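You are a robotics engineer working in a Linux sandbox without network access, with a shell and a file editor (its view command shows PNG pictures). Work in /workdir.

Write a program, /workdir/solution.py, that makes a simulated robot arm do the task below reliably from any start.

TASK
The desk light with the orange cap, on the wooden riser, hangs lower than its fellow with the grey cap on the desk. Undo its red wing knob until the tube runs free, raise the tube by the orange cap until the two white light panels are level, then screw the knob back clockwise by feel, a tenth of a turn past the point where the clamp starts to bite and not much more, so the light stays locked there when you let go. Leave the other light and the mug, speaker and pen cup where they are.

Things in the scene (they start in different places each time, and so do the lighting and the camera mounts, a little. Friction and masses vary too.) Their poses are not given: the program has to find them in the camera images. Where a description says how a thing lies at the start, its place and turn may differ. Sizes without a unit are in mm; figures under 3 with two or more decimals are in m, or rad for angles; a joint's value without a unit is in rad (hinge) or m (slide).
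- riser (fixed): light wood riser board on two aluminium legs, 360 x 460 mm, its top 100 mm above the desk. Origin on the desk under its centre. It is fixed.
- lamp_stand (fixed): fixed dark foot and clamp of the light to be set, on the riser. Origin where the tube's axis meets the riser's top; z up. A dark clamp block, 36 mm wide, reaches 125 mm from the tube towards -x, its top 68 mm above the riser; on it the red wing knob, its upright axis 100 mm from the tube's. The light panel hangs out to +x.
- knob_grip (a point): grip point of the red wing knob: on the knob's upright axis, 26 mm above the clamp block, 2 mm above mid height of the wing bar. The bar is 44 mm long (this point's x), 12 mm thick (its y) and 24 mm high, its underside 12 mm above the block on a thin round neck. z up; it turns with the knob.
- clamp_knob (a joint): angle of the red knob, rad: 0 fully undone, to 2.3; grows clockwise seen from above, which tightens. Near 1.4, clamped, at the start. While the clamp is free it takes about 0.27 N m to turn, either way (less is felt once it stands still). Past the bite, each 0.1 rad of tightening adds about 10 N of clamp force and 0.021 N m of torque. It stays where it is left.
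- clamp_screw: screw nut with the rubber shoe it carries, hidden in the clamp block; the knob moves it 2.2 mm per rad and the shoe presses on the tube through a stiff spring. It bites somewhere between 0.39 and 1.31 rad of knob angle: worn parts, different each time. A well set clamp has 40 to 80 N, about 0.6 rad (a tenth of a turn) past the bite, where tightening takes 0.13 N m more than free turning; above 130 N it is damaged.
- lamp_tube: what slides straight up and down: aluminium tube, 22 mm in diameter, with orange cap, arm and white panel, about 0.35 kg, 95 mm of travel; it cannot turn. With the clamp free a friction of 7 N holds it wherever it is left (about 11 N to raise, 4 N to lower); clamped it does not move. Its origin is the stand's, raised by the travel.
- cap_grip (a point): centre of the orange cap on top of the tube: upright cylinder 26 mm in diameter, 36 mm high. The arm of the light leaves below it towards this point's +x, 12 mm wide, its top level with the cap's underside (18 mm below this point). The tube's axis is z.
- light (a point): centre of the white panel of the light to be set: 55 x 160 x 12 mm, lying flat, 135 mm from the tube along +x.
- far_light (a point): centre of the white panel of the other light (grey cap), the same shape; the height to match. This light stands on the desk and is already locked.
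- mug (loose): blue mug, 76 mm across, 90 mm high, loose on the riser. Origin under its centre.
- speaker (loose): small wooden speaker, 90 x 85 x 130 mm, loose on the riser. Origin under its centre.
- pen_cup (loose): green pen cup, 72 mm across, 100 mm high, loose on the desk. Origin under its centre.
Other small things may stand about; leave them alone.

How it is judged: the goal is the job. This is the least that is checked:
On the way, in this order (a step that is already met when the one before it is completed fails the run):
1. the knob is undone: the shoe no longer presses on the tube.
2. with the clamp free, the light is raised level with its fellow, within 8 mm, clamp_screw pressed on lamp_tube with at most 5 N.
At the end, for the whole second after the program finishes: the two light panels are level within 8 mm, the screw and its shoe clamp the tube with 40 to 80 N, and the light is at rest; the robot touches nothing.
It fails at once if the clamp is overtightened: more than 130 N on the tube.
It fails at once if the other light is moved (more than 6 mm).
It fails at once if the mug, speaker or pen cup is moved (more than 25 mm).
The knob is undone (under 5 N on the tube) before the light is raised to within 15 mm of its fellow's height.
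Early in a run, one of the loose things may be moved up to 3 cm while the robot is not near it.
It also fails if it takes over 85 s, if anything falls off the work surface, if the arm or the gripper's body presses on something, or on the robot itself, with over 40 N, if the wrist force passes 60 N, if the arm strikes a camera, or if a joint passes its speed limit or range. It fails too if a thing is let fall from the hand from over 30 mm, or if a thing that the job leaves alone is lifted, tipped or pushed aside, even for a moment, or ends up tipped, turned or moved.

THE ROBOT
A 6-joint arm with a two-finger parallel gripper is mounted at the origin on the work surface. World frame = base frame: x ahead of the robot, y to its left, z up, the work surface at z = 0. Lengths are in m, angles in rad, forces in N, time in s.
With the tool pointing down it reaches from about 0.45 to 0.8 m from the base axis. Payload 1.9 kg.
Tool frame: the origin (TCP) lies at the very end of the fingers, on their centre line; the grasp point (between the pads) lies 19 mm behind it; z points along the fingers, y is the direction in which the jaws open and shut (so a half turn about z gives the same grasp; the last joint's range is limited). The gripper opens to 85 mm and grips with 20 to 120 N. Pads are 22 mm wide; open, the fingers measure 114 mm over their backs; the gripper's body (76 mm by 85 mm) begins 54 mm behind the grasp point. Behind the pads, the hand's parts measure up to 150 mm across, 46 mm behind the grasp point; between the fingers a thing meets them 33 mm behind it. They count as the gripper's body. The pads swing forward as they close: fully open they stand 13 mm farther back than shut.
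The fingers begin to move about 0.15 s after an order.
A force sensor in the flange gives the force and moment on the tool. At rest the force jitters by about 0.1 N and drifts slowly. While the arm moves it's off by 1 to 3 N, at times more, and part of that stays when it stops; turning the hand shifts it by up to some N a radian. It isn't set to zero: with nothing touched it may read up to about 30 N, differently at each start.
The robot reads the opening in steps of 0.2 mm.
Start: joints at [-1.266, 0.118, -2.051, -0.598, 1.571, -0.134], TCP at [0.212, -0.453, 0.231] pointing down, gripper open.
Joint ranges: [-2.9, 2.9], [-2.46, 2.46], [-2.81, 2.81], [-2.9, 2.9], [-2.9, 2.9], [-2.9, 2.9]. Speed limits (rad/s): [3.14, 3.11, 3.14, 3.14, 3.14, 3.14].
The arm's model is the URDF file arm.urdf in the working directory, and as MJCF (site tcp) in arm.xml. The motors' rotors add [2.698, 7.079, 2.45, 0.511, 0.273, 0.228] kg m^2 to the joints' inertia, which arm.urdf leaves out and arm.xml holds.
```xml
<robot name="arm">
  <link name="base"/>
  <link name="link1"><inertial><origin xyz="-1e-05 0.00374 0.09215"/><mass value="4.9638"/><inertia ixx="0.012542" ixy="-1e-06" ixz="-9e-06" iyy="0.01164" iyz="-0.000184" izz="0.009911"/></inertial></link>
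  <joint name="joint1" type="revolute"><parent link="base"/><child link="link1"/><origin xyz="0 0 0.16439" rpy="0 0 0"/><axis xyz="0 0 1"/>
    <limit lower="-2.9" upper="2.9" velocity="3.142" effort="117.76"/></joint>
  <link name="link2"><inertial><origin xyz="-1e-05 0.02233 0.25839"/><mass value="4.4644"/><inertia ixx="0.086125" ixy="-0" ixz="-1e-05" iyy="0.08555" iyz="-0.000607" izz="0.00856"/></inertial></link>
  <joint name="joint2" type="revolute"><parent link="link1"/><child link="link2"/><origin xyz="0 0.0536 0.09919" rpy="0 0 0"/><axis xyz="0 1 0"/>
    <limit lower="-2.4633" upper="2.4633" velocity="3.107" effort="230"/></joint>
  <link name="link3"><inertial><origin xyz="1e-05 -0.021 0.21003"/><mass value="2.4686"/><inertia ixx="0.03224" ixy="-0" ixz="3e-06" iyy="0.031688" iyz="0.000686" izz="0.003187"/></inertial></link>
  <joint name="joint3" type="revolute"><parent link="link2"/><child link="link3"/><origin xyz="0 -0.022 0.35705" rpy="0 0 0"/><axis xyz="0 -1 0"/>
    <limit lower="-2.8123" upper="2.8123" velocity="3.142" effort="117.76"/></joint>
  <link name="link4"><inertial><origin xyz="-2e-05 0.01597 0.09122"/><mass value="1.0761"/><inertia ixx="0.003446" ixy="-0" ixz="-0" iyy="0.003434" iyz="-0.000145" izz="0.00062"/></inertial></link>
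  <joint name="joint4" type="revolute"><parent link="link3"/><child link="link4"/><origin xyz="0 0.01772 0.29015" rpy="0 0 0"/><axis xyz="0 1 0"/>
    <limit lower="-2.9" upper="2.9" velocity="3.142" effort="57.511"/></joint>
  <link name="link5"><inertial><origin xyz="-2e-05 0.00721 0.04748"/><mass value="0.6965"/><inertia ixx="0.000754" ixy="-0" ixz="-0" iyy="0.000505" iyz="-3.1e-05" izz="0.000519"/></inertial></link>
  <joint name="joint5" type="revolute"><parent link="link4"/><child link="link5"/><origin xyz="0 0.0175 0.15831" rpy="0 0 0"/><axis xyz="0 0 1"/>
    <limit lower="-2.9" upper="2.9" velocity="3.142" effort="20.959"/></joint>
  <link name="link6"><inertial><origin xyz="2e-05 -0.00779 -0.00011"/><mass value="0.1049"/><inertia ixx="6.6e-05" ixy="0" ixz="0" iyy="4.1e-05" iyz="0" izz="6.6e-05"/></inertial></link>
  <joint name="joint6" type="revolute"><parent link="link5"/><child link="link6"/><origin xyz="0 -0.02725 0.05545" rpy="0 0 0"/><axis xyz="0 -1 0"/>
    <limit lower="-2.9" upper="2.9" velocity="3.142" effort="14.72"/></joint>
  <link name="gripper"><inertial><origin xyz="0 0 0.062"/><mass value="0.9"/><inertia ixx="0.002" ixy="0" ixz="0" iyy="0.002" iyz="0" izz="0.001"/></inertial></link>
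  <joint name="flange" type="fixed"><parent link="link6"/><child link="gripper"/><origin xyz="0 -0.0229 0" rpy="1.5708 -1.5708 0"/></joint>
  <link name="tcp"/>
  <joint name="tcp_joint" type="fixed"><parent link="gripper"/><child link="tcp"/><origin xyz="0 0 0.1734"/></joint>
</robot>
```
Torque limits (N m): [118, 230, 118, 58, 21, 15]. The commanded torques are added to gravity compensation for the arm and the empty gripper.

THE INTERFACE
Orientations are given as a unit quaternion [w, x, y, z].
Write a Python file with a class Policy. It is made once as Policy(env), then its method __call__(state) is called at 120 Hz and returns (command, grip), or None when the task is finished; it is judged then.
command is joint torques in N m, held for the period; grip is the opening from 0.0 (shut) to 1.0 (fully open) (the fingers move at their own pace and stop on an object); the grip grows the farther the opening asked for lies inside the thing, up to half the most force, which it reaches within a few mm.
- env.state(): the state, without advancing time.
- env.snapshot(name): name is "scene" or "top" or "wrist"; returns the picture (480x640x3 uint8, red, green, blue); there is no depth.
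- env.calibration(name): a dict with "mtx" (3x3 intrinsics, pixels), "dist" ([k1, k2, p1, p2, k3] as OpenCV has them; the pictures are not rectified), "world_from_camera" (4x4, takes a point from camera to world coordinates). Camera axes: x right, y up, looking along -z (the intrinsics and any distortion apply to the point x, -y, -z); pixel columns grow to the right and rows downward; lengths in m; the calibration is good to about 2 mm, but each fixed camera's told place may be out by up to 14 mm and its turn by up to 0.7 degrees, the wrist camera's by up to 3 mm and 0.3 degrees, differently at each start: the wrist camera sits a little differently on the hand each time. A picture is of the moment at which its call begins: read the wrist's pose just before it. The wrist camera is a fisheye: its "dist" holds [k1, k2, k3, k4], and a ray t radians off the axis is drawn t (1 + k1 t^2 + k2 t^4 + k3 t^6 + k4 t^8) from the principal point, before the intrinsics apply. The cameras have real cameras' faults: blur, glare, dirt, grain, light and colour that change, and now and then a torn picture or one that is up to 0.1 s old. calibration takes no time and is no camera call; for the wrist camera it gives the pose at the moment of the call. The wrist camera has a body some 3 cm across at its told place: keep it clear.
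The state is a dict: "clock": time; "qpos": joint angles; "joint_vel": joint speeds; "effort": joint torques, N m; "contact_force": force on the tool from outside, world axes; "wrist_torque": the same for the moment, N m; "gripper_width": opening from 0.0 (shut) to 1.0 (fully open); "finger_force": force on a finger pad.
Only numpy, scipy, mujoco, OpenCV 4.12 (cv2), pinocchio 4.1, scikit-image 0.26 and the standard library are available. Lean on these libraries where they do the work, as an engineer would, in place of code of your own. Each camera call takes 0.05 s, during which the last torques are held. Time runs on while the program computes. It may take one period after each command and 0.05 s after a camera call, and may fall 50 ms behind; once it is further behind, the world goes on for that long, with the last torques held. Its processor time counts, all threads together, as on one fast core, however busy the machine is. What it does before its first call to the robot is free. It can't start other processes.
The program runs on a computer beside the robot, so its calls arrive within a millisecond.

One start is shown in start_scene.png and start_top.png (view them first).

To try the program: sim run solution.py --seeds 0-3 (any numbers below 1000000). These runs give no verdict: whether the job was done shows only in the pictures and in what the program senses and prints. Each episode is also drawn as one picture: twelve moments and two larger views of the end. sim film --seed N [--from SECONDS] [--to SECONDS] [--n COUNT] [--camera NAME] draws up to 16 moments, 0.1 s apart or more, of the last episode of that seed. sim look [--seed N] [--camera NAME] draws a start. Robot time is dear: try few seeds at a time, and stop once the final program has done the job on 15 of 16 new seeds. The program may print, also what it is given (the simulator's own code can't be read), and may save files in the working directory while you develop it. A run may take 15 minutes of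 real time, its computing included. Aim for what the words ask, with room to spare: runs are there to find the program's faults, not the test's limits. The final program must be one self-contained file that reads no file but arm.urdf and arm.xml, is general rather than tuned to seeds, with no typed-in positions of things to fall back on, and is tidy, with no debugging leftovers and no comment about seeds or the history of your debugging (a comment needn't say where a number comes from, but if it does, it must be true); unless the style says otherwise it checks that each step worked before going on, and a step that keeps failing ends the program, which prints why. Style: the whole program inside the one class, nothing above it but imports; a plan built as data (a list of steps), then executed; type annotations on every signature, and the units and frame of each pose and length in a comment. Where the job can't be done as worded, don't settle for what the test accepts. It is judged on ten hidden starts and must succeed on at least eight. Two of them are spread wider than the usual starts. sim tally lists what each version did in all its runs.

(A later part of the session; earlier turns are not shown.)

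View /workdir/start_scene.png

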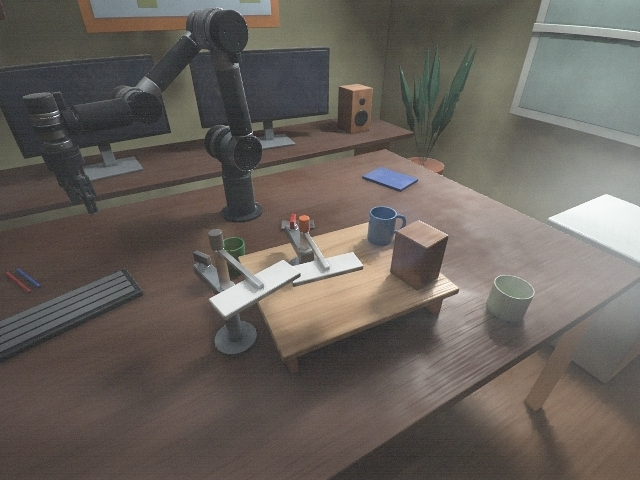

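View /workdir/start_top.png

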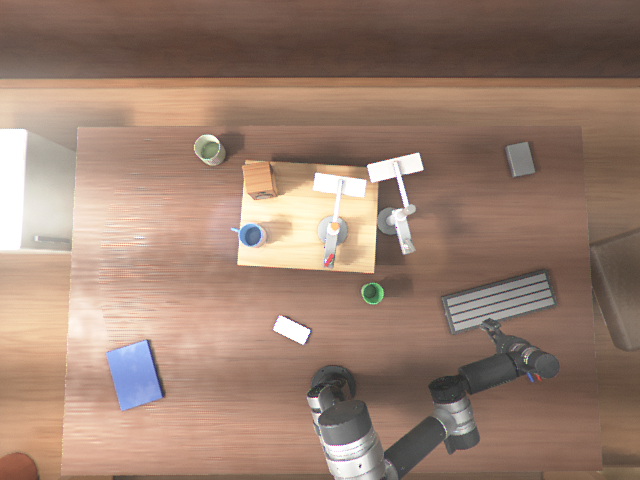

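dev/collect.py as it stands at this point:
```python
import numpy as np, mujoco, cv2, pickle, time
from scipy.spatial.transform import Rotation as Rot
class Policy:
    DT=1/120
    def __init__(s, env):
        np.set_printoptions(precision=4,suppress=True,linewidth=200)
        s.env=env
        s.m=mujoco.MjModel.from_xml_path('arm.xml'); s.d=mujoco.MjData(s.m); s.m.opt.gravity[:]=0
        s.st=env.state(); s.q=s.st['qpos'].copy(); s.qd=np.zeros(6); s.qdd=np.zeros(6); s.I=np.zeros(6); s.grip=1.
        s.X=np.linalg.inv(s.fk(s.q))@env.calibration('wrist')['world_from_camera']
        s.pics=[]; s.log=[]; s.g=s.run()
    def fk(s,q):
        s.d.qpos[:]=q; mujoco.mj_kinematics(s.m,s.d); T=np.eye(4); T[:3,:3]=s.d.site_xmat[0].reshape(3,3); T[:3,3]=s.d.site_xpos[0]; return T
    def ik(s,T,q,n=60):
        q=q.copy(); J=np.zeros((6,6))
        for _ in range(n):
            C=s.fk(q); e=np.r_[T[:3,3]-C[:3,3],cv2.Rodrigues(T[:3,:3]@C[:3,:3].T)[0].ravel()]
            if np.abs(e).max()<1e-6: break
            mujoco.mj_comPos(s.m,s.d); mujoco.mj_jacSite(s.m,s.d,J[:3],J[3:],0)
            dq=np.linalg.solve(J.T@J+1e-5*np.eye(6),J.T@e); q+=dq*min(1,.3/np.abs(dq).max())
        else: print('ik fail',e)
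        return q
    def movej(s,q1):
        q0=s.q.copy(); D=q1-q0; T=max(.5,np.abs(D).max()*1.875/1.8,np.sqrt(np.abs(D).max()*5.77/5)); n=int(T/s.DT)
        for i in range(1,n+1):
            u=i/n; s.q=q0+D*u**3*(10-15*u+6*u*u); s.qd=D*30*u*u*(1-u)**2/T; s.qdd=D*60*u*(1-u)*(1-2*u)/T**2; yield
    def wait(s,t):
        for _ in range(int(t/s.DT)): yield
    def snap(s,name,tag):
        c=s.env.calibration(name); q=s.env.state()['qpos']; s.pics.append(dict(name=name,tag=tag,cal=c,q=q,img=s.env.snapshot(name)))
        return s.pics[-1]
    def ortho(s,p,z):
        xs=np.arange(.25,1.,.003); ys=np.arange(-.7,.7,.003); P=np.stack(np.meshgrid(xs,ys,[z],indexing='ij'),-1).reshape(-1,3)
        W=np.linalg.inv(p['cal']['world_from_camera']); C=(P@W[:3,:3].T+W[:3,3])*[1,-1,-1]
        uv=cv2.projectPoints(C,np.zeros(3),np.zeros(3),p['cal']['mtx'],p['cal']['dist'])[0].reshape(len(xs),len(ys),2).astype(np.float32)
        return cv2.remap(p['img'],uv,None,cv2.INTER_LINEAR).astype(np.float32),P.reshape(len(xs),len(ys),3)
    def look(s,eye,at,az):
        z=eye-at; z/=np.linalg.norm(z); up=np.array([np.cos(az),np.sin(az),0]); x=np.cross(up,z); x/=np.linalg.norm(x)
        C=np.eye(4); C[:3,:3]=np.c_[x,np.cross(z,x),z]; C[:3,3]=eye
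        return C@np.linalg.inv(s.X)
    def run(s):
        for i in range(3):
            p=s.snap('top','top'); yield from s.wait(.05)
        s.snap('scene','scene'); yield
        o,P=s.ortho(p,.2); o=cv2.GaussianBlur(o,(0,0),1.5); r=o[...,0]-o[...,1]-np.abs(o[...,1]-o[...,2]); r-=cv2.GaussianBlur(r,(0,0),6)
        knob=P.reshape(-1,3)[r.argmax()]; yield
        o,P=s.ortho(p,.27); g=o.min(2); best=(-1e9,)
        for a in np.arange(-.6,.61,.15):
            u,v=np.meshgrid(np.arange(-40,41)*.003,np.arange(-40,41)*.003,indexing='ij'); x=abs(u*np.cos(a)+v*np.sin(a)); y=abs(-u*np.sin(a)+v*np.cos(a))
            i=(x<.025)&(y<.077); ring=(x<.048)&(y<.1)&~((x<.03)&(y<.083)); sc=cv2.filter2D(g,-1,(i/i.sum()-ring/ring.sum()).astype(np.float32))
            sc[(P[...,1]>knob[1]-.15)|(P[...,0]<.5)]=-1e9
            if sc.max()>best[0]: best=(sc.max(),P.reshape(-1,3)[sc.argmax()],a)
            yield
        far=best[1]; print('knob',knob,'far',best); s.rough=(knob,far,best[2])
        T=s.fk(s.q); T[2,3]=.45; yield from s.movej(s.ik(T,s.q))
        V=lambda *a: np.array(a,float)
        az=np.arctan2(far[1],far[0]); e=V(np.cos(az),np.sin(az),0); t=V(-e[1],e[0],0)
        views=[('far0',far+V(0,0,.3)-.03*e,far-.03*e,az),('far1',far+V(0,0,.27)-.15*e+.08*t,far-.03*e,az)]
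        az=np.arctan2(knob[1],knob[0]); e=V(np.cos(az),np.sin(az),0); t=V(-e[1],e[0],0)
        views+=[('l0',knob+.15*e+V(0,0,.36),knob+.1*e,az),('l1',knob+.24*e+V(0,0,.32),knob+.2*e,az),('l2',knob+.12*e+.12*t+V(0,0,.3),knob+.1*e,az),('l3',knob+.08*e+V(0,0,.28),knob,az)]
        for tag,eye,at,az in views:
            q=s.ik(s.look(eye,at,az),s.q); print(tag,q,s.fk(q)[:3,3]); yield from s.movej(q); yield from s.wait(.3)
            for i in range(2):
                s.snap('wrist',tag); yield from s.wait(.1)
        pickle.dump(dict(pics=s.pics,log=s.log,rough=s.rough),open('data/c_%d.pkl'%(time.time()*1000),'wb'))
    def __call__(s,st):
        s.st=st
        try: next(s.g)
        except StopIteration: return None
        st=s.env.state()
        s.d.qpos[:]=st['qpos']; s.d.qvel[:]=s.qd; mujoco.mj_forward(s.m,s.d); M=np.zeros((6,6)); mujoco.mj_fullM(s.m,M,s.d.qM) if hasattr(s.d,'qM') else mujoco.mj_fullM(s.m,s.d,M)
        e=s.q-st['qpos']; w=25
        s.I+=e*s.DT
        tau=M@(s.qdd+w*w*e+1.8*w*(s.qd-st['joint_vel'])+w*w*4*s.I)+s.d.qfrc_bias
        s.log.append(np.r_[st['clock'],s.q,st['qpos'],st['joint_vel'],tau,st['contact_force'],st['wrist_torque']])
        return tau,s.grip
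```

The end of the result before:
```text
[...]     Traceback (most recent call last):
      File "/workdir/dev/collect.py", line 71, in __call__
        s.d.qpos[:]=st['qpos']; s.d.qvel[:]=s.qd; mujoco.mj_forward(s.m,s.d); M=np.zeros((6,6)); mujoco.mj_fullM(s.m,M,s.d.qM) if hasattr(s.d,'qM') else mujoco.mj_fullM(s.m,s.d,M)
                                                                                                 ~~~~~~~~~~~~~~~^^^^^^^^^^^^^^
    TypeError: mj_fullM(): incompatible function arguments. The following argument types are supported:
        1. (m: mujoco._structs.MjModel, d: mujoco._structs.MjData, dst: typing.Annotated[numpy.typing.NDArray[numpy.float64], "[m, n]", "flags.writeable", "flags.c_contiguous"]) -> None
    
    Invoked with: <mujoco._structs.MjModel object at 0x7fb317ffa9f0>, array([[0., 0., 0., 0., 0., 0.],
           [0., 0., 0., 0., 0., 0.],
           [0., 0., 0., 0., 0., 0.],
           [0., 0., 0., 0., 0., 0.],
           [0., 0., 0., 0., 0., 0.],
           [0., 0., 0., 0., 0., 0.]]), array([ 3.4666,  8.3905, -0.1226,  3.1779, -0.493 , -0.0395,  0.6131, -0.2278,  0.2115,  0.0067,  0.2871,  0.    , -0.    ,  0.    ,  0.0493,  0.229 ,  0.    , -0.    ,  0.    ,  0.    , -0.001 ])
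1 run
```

```bash
cd /workdir; sed -i "s/mujoco.mj_fullM(s.m,M,s.d.qM) if hasattr(s.d,'qM') else //" dev/collect.py; sim run dev/collect.py --seeds 9; ls data
cat > dev/mont.py <<'E'
import sys,pickle,cv2,numpy as np
D=pickle.load(open(sys.argv[1],'rb')); seen={}
for p in D['pics']:
    if p['name']=='wrist': seen[p['tag']]=p['img'][...,::-1]
im=list(seen.values())
while len(im)%3: im.append(im[0]*0)
cv2.imwrite(sys.argv[2] if len(sys.argv)>2 else 'm.png',np.vstack([np.hstack(im[i:i+3]) for i in range(0,len(im),3)]))
E
python dev/mont.py data/c_*
```

View /workdir/m.png

```text
seed 9: ran (11.52 s, 0.13 s of it while the program computed)
  peaks (forces smoothed over 0.04 s; joint_speed as a share of its limit): {'wrist_N': 3.19, 'joint_speed': 0.58}
  printed:
    knob [ 0.4   -0.181  0.2  ] far (np.float32(132.23929), array([ 0.628, -0.4  ,  0.27 ]), np.float64(-0.29999999999999993))
    far0 [-0.6488  0.3476 -1.3532 -0.4311  1.5946 -0.0769] [ 0.5852 -0.3532  0.4116]
    far1 [-0.5001  0.3203 -1.9885 -1.4514  1.308  -0.1368] [ 0.557  -0.2944  0.3839]
    l0 [-0.5258 -0.0115 -1.6768 -0.2578  1.5867 -0.0985] [ 0.4955 -0.2061  0.4074]
    l1 [-0.5104  0.2578 -1.5204 -0.3845  1.5854 -0.0832] [ 0.5794 -0.2441  0.3667]
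    l2 [-0.2338  0.0201 -1.9342 -0.5644  1.1595  0.1079] [ 0.5039 -0.1432  0.3489]
    l3 [-0.5396 -0.1746 -1.9554 -0.2336  1.573  -0.1136] [ 0.4127 -0.1687  0.3363]
seed 9 drawn, picture: /workdir/pics/film_3_9.png
1 run
c_1799213979067.pkl
```

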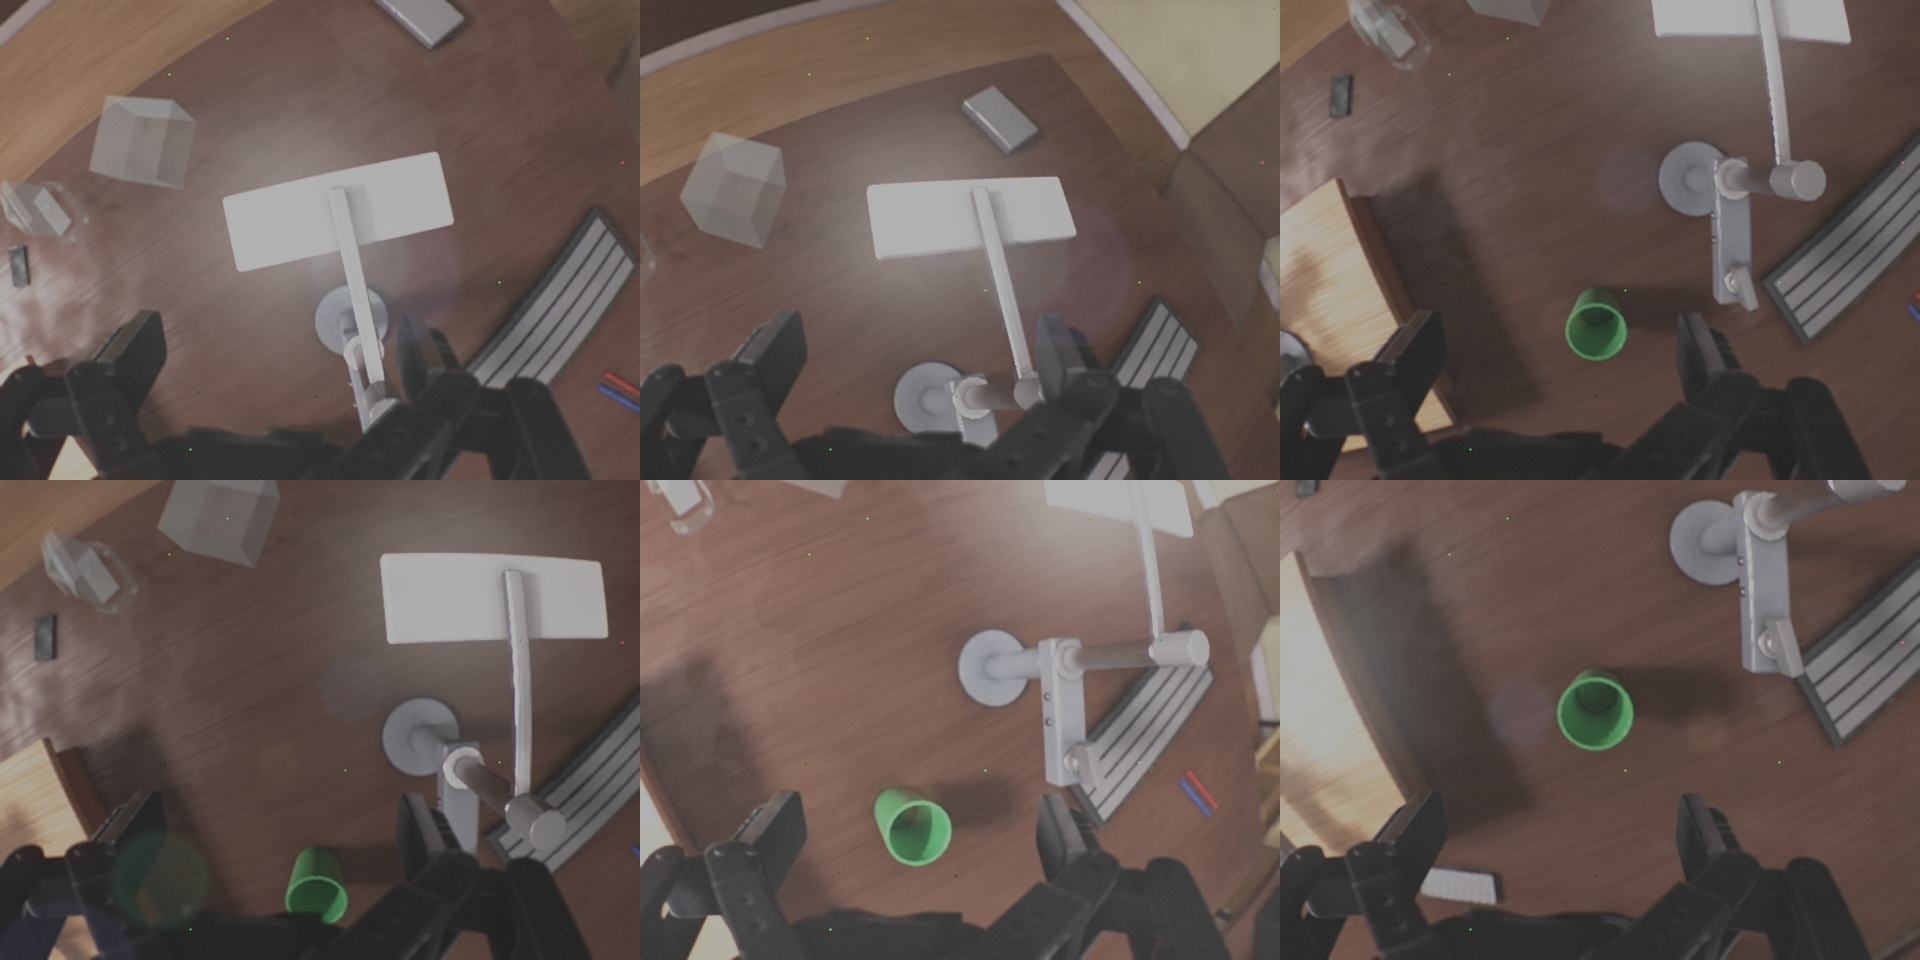

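```bash
cd /workdir; python - <<'E'
import pickle,glob,numpy as np,cv2
np.set_printoptions(precision=4,suppress=True,linewidth=200)
D=pickle.load(open(glob.glob('data/c_*')[0],'rb')); L=np.array(D['log'])
for r in L[::40]: print(r[0].round(2),(r[1:7]-r[7:13])*1e3,r[19:25].round(2),r[25:31].round(3))
ims=[p['img'] for p in D['pics'][:4]]
cv2.imwrite('m.png',np.vstack([np.hstack(ims[:2]),np.hstack(ims[2:])])[...,::-1])
from scipy.ndimage import maximum_filter
for i in [1,2,3,4,5,6]+list(range(9,21)):
    o=cv2.imread(f'pics/look_{i}.png')[...,::-1].astype(np.float32); o=cv2.GaussianBlur(o,(0,0),1.3)
    r=np.clip(o[...,0]-o[...,1]-1.*np.abs(o[...,1]-o[...,2]),0,None); r-=cv2.GaussianBlur(r,(0,0),6); r=r[110:320,100:520]
    y,x=np.nonzero(r==maximum_filter(r,15)); k=np.argsort(-r[y,x])[:3]; print(i,[(int(x[j]+100),int(y[j]+110),int(r[y[j],x[j]])) for j in k])
E
python -c "import matplotlib; print(matplotlib.__version__)"
```

View /workdir/m.png

```text
0.05 [ 0.0047 -0.0001  0.0077  0.0031 -0.0021 -0.0001] [-0.23 -0.31  0.13 -0.06 -0.02 -0.02] [ -9.261  -5.948 -12.855  -0.195   0.021   0.138]
0.67 [ 0.0027 -1.0183  2.1766  5.119  -0.0026  0.0024] [  0.02 -16.93  16.68   4.82  -0.02   0.  ] [ -9.209  -5.656 -13.025  -0.195   0.021   0.116]
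1.0 [ 0.0095 -0.5654  2.1144  5.528   0.0012  0.0036] [  0.83 -13.77  12.56   4.99  -0.02   0.  ] [ -7.863  -7.346 -15.842  -0.245  -0.021   0.124]
1.33 [-0.004   0.1518 -0.5218 -1.0989 -0.0014  0.0056] [ 0.2  -0.56 -5.56  1.49 -0.02  0.  ] [ -8.087  -4.748 -12.121  -0.192   0.026   0.14 ]
1.67 [  2.7203   3.2913  -1.1019 -14.1531   1.072    2.4041] [25.16 36.97  4.92 -6.48  0.92  0.88] [-12.62   -6.736 -12.675  -0.162   0.203   0.117]
2.0 [ 1.3403  1.3055 -0.0497 -5.8772  1.3129  1.4909] [ 5.69  4.67  5.67 -3.29  0.87  0.72] [ -4.902  -7.474 -12.321  -0.22   -0.062   0.194]
2.33 [-1.0749 -0.3323 -0.0819  1.8779  0.4321 -0.0398] [ 0.85  4.07  4.99 -2.11  0.84  0.7 ] [ -9.059  -3.457 -12.659  -0.088   0.024   0.236]
2.72 [-1.2702 -0.5526 -0.0784  2.227   0.1247 -0.1196] [ 2.45  8.31  5.18 -1.85  0.88  0.69] [-10.203  -3.598 -12.922  -0.129   0.068   0.23 ]
3.1 [ 0.6672 -1.0092 -4.5779 -3.1377 -4.9356 -1.2097] [  9.53  -0.99 -15.26  -5.35  -1.43   0.2 ] [ -9.851  -4.34  -12.105  -0.157   0.044   0.209]
3.43 [ 0.6041 -1.1109 -2.6821 -3.6531 -3.7576 -4.4203] [  7.25 -10.18 -11.77  -5.63  -1.35  -0.76] [ -9.602  -5.128 -13.58   -0.058   0.11    0.225]
3.77 [ 0.1063 -0.052   0.2458  0.923  -0.0678 -0.5015] [ 3.6  -8.42  0.67 -1.4  -0.78 -0.65] [ -9.566  -4.451 -13.708   0.088   0.29    0.198]
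4.1 [-0.1112  0.0256  1.2777  3.1814  0.9364  0.0635] [ 5.81 -9.08 -4.17 -2.28 -0.88 -0.71] [ -8.931  -2.928 -12.785   0.109   0.263   0.166]
4.48 [-0.1093  0.0463  1.2793  3.1776  0.9347  0.0621] [ 5.06 -9.16 -1.45 -0.82 -0.63 -0.69] [ -9.239  -2.589 -12.67    0.109   0.27    0.182]
4.87 [-1.2431 -0.3568  3.4534  8.9955  7.1434  1.7684] [ -0.35 -21.9    9.52   5.64   1.4   -0.12] [ -9.1    -3.646 -12.457   0.101   0.28    0.177]
5.2 [-1.8616 -0.3972  1.024   4.2817  2.4461  4.2728] [ -5.64 -17.26   7.63   5.31   1.25   0.72] [ -9.551  -4.225 -12.038  -0.018   0.138   0.234]
5.53 [-0.2995  0.1587  0.0134 -0.1569  0.1254  0.5256] [-5.75 -1.22  3.12  2.21  0.82  0.71] [ -9.748  -4.129 -11.083  -0.127   0.017   0.216]
5.87 [-0.0031  0.3452 -0.5047 -2.8944 -0.7305 -0.0285] [-6.04 -8.4   4.7   2.45  0.88  0.71] [ -9.675  -4.275 -13.275  -0.158  -0.06    0.21 ]
6.25 [ 0.0208  0.351  -0.5136 -2.8667 -0.7248 -0.0658] [-5.56 -8.07  4.6   1.29  0.71  0.7 ] [ -9.898  -4.176 -13.5    -0.174  -0.054   0.222]
6.63 [ 1.9657  3.5689  0.8611 -9.7242 -0.9011  0.2117] [ 4.01 54.54 12.21 -4.3   0.66  0.78] [-10.964  -1.103 -12.536  -0.099   0.05    0.199]
6.97 [ 1.447   0.3704 -0.0093 -2.2071 -2.0547  0.0231] [  5.71 -23.66   0.73  -2.15   0.1    0.68] [ -8.31   -4.27  -13.248  -0.198  -0.107   0.226]
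7.3 [ 0.1239 -0.7754 -0.8169  0.2904 -2.0738 -0.0892] [ 5.21  6.94  3.79 -2.52 -0.38  0.69] [ -9.772  -3.898 -12.859  -0.173  -0.051   0.189]
7.73 [ 0.232  -2.6344 -4.0662 -0.7101 -2.9857  0.2308] [ 18.27 -34.75 -19.46  -3.7   -2.24   1.23] [ -8.528  -6.332 -11.706  -0.268  -0.086   0.193]
8.07 [ 0.6935 -1.0731 -2.3416 -1.2002 -2.6137  0.7702] [ 0.88 -0.32 -1.09 -2.71 -0.92  0.62] [ -7.358  -2.569 -12.681   0.053  -0.057   0.213]
8.4 [-0.6239  0.3266  1.1107  1.0036  2.2535 -0.7706] [  5.37 -10.49  -5.15  -2.61  -0.86   0.71] [ -9.171  -3.768 -14.332   0.051  -0.07    0.222]
8.78 [-0.6564  0.4024  1.1339  1.0065  2.2539 -0.766 ] [ 3.86 -7.72 -2.42 -2.3  -0.33  0.56] [ -9.324  -4.212 -13.92    0.025  -0.051   0.218]
9.17 [-4.3034 -1.1251 -0.3184 11.2696  8.0366 -7.4644] [-17.1  -26.52  -6.36   5.37   2.51  -1.42] [ -7.865  -1.421 -13.587   0.011  -0.147   0.219]
9.5 [-0.4013  0.0866 -0.0458  1.0977  0.3502 -0.7893] [ 4.72  7.41 -4.83  1.   -0.08 -0.17] [-10.811  -5.652 -13.598  -0.228  -0.059   0.185]
9.83 [ 0.9637  0.5913  0.017  -1.5363 -2.3406  0.8265] [-4.58 -6.89 -4.78  2.27  0.65 -0.63] [ -9.609  -4.216 -12.818  -0.179  -0.147   0.199]
1 [(314, 258, 84), (321, 220, 21), (259, 182, 21)]
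2 [(284, 277, 92), (278, 319, 36), (233, 229, 25)]
3 [(255, 254, 96), (283, 319, 35), (271, 222, 23)]
4 [(311, 252, 92), (318, 224, 36), (420, 199, 15)]
5 [(259, 262, 71), (243, 167, 25), (414, 212, 21)]
6 [(259, 276, 102), (397, 208, 30), (265, 241, 29)]
9 [(271, 280, 101), (462, 193, 26), (461, 203, 26)]
10 [(281, 264, 97), (284, 255, 96), (450, 207, 24)]
11 [(255, 283, 78), (324, 135, 48), (468, 257, 46)]
12 [(317, 252, 94), (312, 220, 31), (274, 313, 21)]
13 [(242, 306, 50), (433, 204, 19), (435, 221, 18)]
14 [(230, 305, 99), (436, 190, 21), (463, 195, 20)]
15 [(227, 254, 83), (250, 222, 44), (294, 169, 25)]
16 [(271, 255, 101), (200, 253, 25), (474, 219, 22)]
17 [(292, 274, 90), (425, 197, 23), (305, 250, 21)]
18 [(309, 266, 97), (245, 177, 40), (412, 180, 30)]
19 [(304, 264, 104), (298, 230, 25), (478, 228, 20)]
20 [(259, 277, 68), (423, 187, 28), (236, 143, 23)]
Traceback (most recent call last):
  File "<string>", line 1, in <module>
    import matplotlib; print(matplotlib.__version__)
    ^^^^^^^^^^^^^^^^^
ModuleNotFoundError: No module named 'matplotlib'
```

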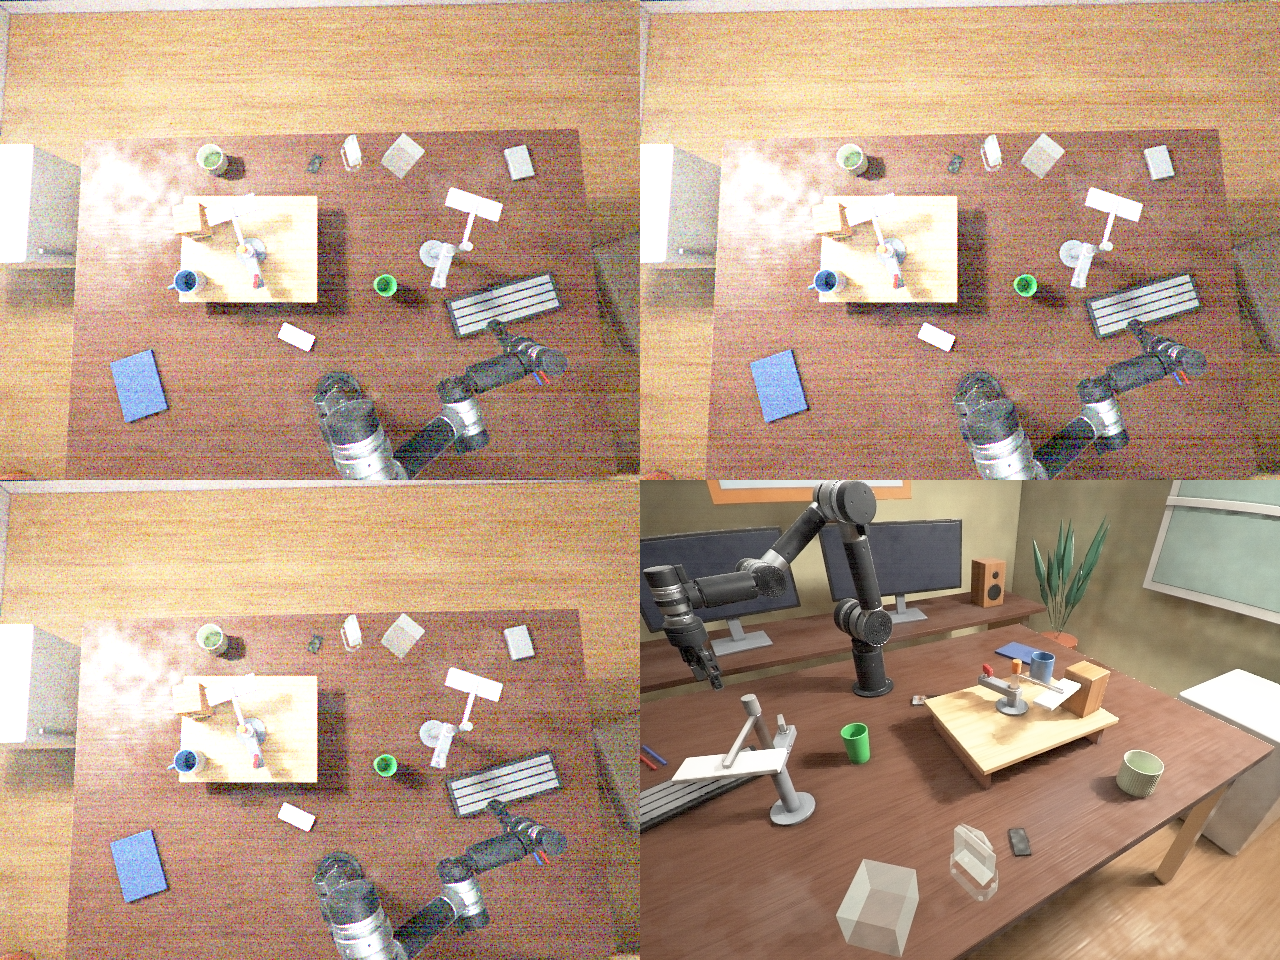

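```bash
cd /workdir; mv data/c_* data/old9.pkl; python - <<'E'
s=open('dev/collect.py').read()
s=s.replace("r=o[...,0]-o[...,1]-np.abs(o[...,1]-o[...,2]);","r=np.clip(o[...,0]-o[...,1]-np.abs(o[...,1]-o[...,2]),0,None);")
s=s.replace("        o,P=s.ortho(p,.2);","        p=dict(p,img=np.mean([x['img'] for x in s.pics[:3]],0).astype(np.uint8))\n        o,P=s.ortho(p,.2);")
s=s.replace("e=s.q-st['qpos']; w=25","e=s.q-st['qpos']; w=np.array([25,25,28,35,35,40.])")
s=s.replace("+s.d.qfrc_bias","+s.d.qfrc_bias+np.array([4.5,6.5,3.8,1.8,.7,.55])*np.tanh(s.qd/.01)")
s=s.replace("        pickle.dump","""        if SPIN:
          T=s.fk(s.q); T[:3,:3]=np.array([[e[0],e[1],0],[e[1],-e[0],0],[0,0,-1]]); T[:3,3]=knob+V(0,0,.18); yield from s.movej(s.ik(T,s.q)); yield from s.wait(.5)
          for v in (-.6,.6):
            for i in range(360):
                s.qd=np.zeros(6); s.qd[5]=v*min(1,i/20,(359-i)/20); s.q=s.q+s.qd*s.DT; yield
            yield from s.wait(.7)
        pickle.dump""").replace("class Policy","SPIN=1\nclass Policy")
open('dev/collect.py','w').write(s)
E
sim run dev/collect.py --seeds 9; sim run dev/collect.py --seeds 11;  sim run dev/collect.py --seeds 2; i=0; for f in data/c_*; do python dev/mont.py $f m$i.png; i=$((i+1)); done
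```

View /workdir/m0.png

View /workdir/m1.png

View /workdir/m2.png

```text
seed 9: ran (19.9 s, 0.07 s of it while the program computed)
  peaks (forces smoothed over 0.04 s; joint_speed as a share of its limit): {'wrist_N': 3.15, 'joint_speed': 0.58}
  printed:
    knob [0.412 0.26  0.2  ] far (np.float32(130.47427), array([ 0.625, -0.403,  0.27 ]), np.float64(-0.29999999999999993))
    far0 [-0.6545  0.3451 -1.3569 -0.4322  1.5946 -0.077 ] [ 0.5825 -0.356   0.4116]
    far1 [-0.5056  0.3183 -1.9916 -1.4525  1.3079 -0.1367] [ 0.5546 -0.297   0.3839]
    l0 [ 0.471   0.124  -1.532  -0.2486  1.5853 -0.0897] [0.4855 0.3259 0.4074]
    l1 [ 0.4839  0.3927 -1.3317 -0.3307  1.5842 -0.0768] [0.5634 0.375  0.3667]
    l2 [ 0.737   0.1482 -1.7975 -0.5632  1.1626  0.0895] [0.4376 0.3676 0.3489]
    l3 [ 0.4597 -0.0343 -1.8335 -0.2521  1.5727 -0.1022] [0.4087 0.2774 0.3363]
seed 9 drawn, picture: /workdir/pics/film_4_9.png
1 run
seed 11: ran (20.05 s, 0.13 s of it while the program computed)
  peaks (forces smoothed over 0.04 s; joint_speed as a share of its limit): {'wrist_N': 3.11, 'joint_speed': 0.58}
  printed:
    knob [0.31  0.308 0.2  ] far (np.float32(84.5707), array([ 0.673, -0.274,  0.27 ]), np.float64(1.1102230246251565e-16))
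    far0 [-0.4707  0.2968 -1.424  -0.4511  1.5953 -0.0793] [ 0.6225 -0.2357  0.4116]
    far1 [-0.3171  0.2796 -2.049  -1.4707  1.3063 -0.1348] [ 0.5842 -0.1829  0.3839]
    l0 [ 0.6809 -0.0173 -1.6826 -0.2577  1.5868 -0.0989] [0.3674 0.3883 0.4074]
    l1 [ 0.6963  0.2521 -1.5279 -0.3863  1.5854 -0.0835] [0.4328 0.4532 0.3667]
    l2 [ 0.9741  0.0145 -1.9397 -0.564   1.1593  0.1088] [0.3116 0.4186 0.3489]
    l3 [ 0.667  -0.1807 -1.9602 -0.2323  1.573  -0.1141] [0.303  0.3243 0.3363]
seed 11 drawn, picture: /workdir/pics/film_5_11.png
1 run
seed 2: ran (19.95 s, 0.12 s of it while the program computed)
  peaks (forces smoothed over 0.04 s; joint_speed as a share of its limit): {'wrist_N': 3.32, 'joint_speed': 0.58}
  printed:
    knob [0.418 0.158 0.2  ] far (np.float32(165.69493), array([ 0.691, -0.337,  0.27 ]), np.float64(-0.29999999999999993))
    far0 [-0.5323  0.418  -1.2504 -0.3987  1.5936 -0.074 ] [ 0.6432 -0.2954  0.4116]
    far1 [-0.3899  0.3748 -1.904  -1.4221  1.3101 -0.1393] [ 0.6085 -0.2401  0.3839]
    l0 [ 0.2621  0.0106 -1.6548 -0.2578  1.5865 -0.097 ] [0.5032 0.2078 0.4074]
    l1 [ 0.277   0.2794 -1.4916 -0.3773  1.5852 -0.0821] [0.5894 0.2404 0.3667]
    l2 [ 0.5495  0.0412 -1.9132 -0.5659  1.16    0.1047] [0.4647 0.2583 0.3489]
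    l3 [ 0.2488 -0.1513 -1.9369 -0.2384  1.573  -0.1116] [0.4183 0.1757 0.3363]
seed 2 drawn, picture: /workdir/pics/film_6_2.png
1 run
```

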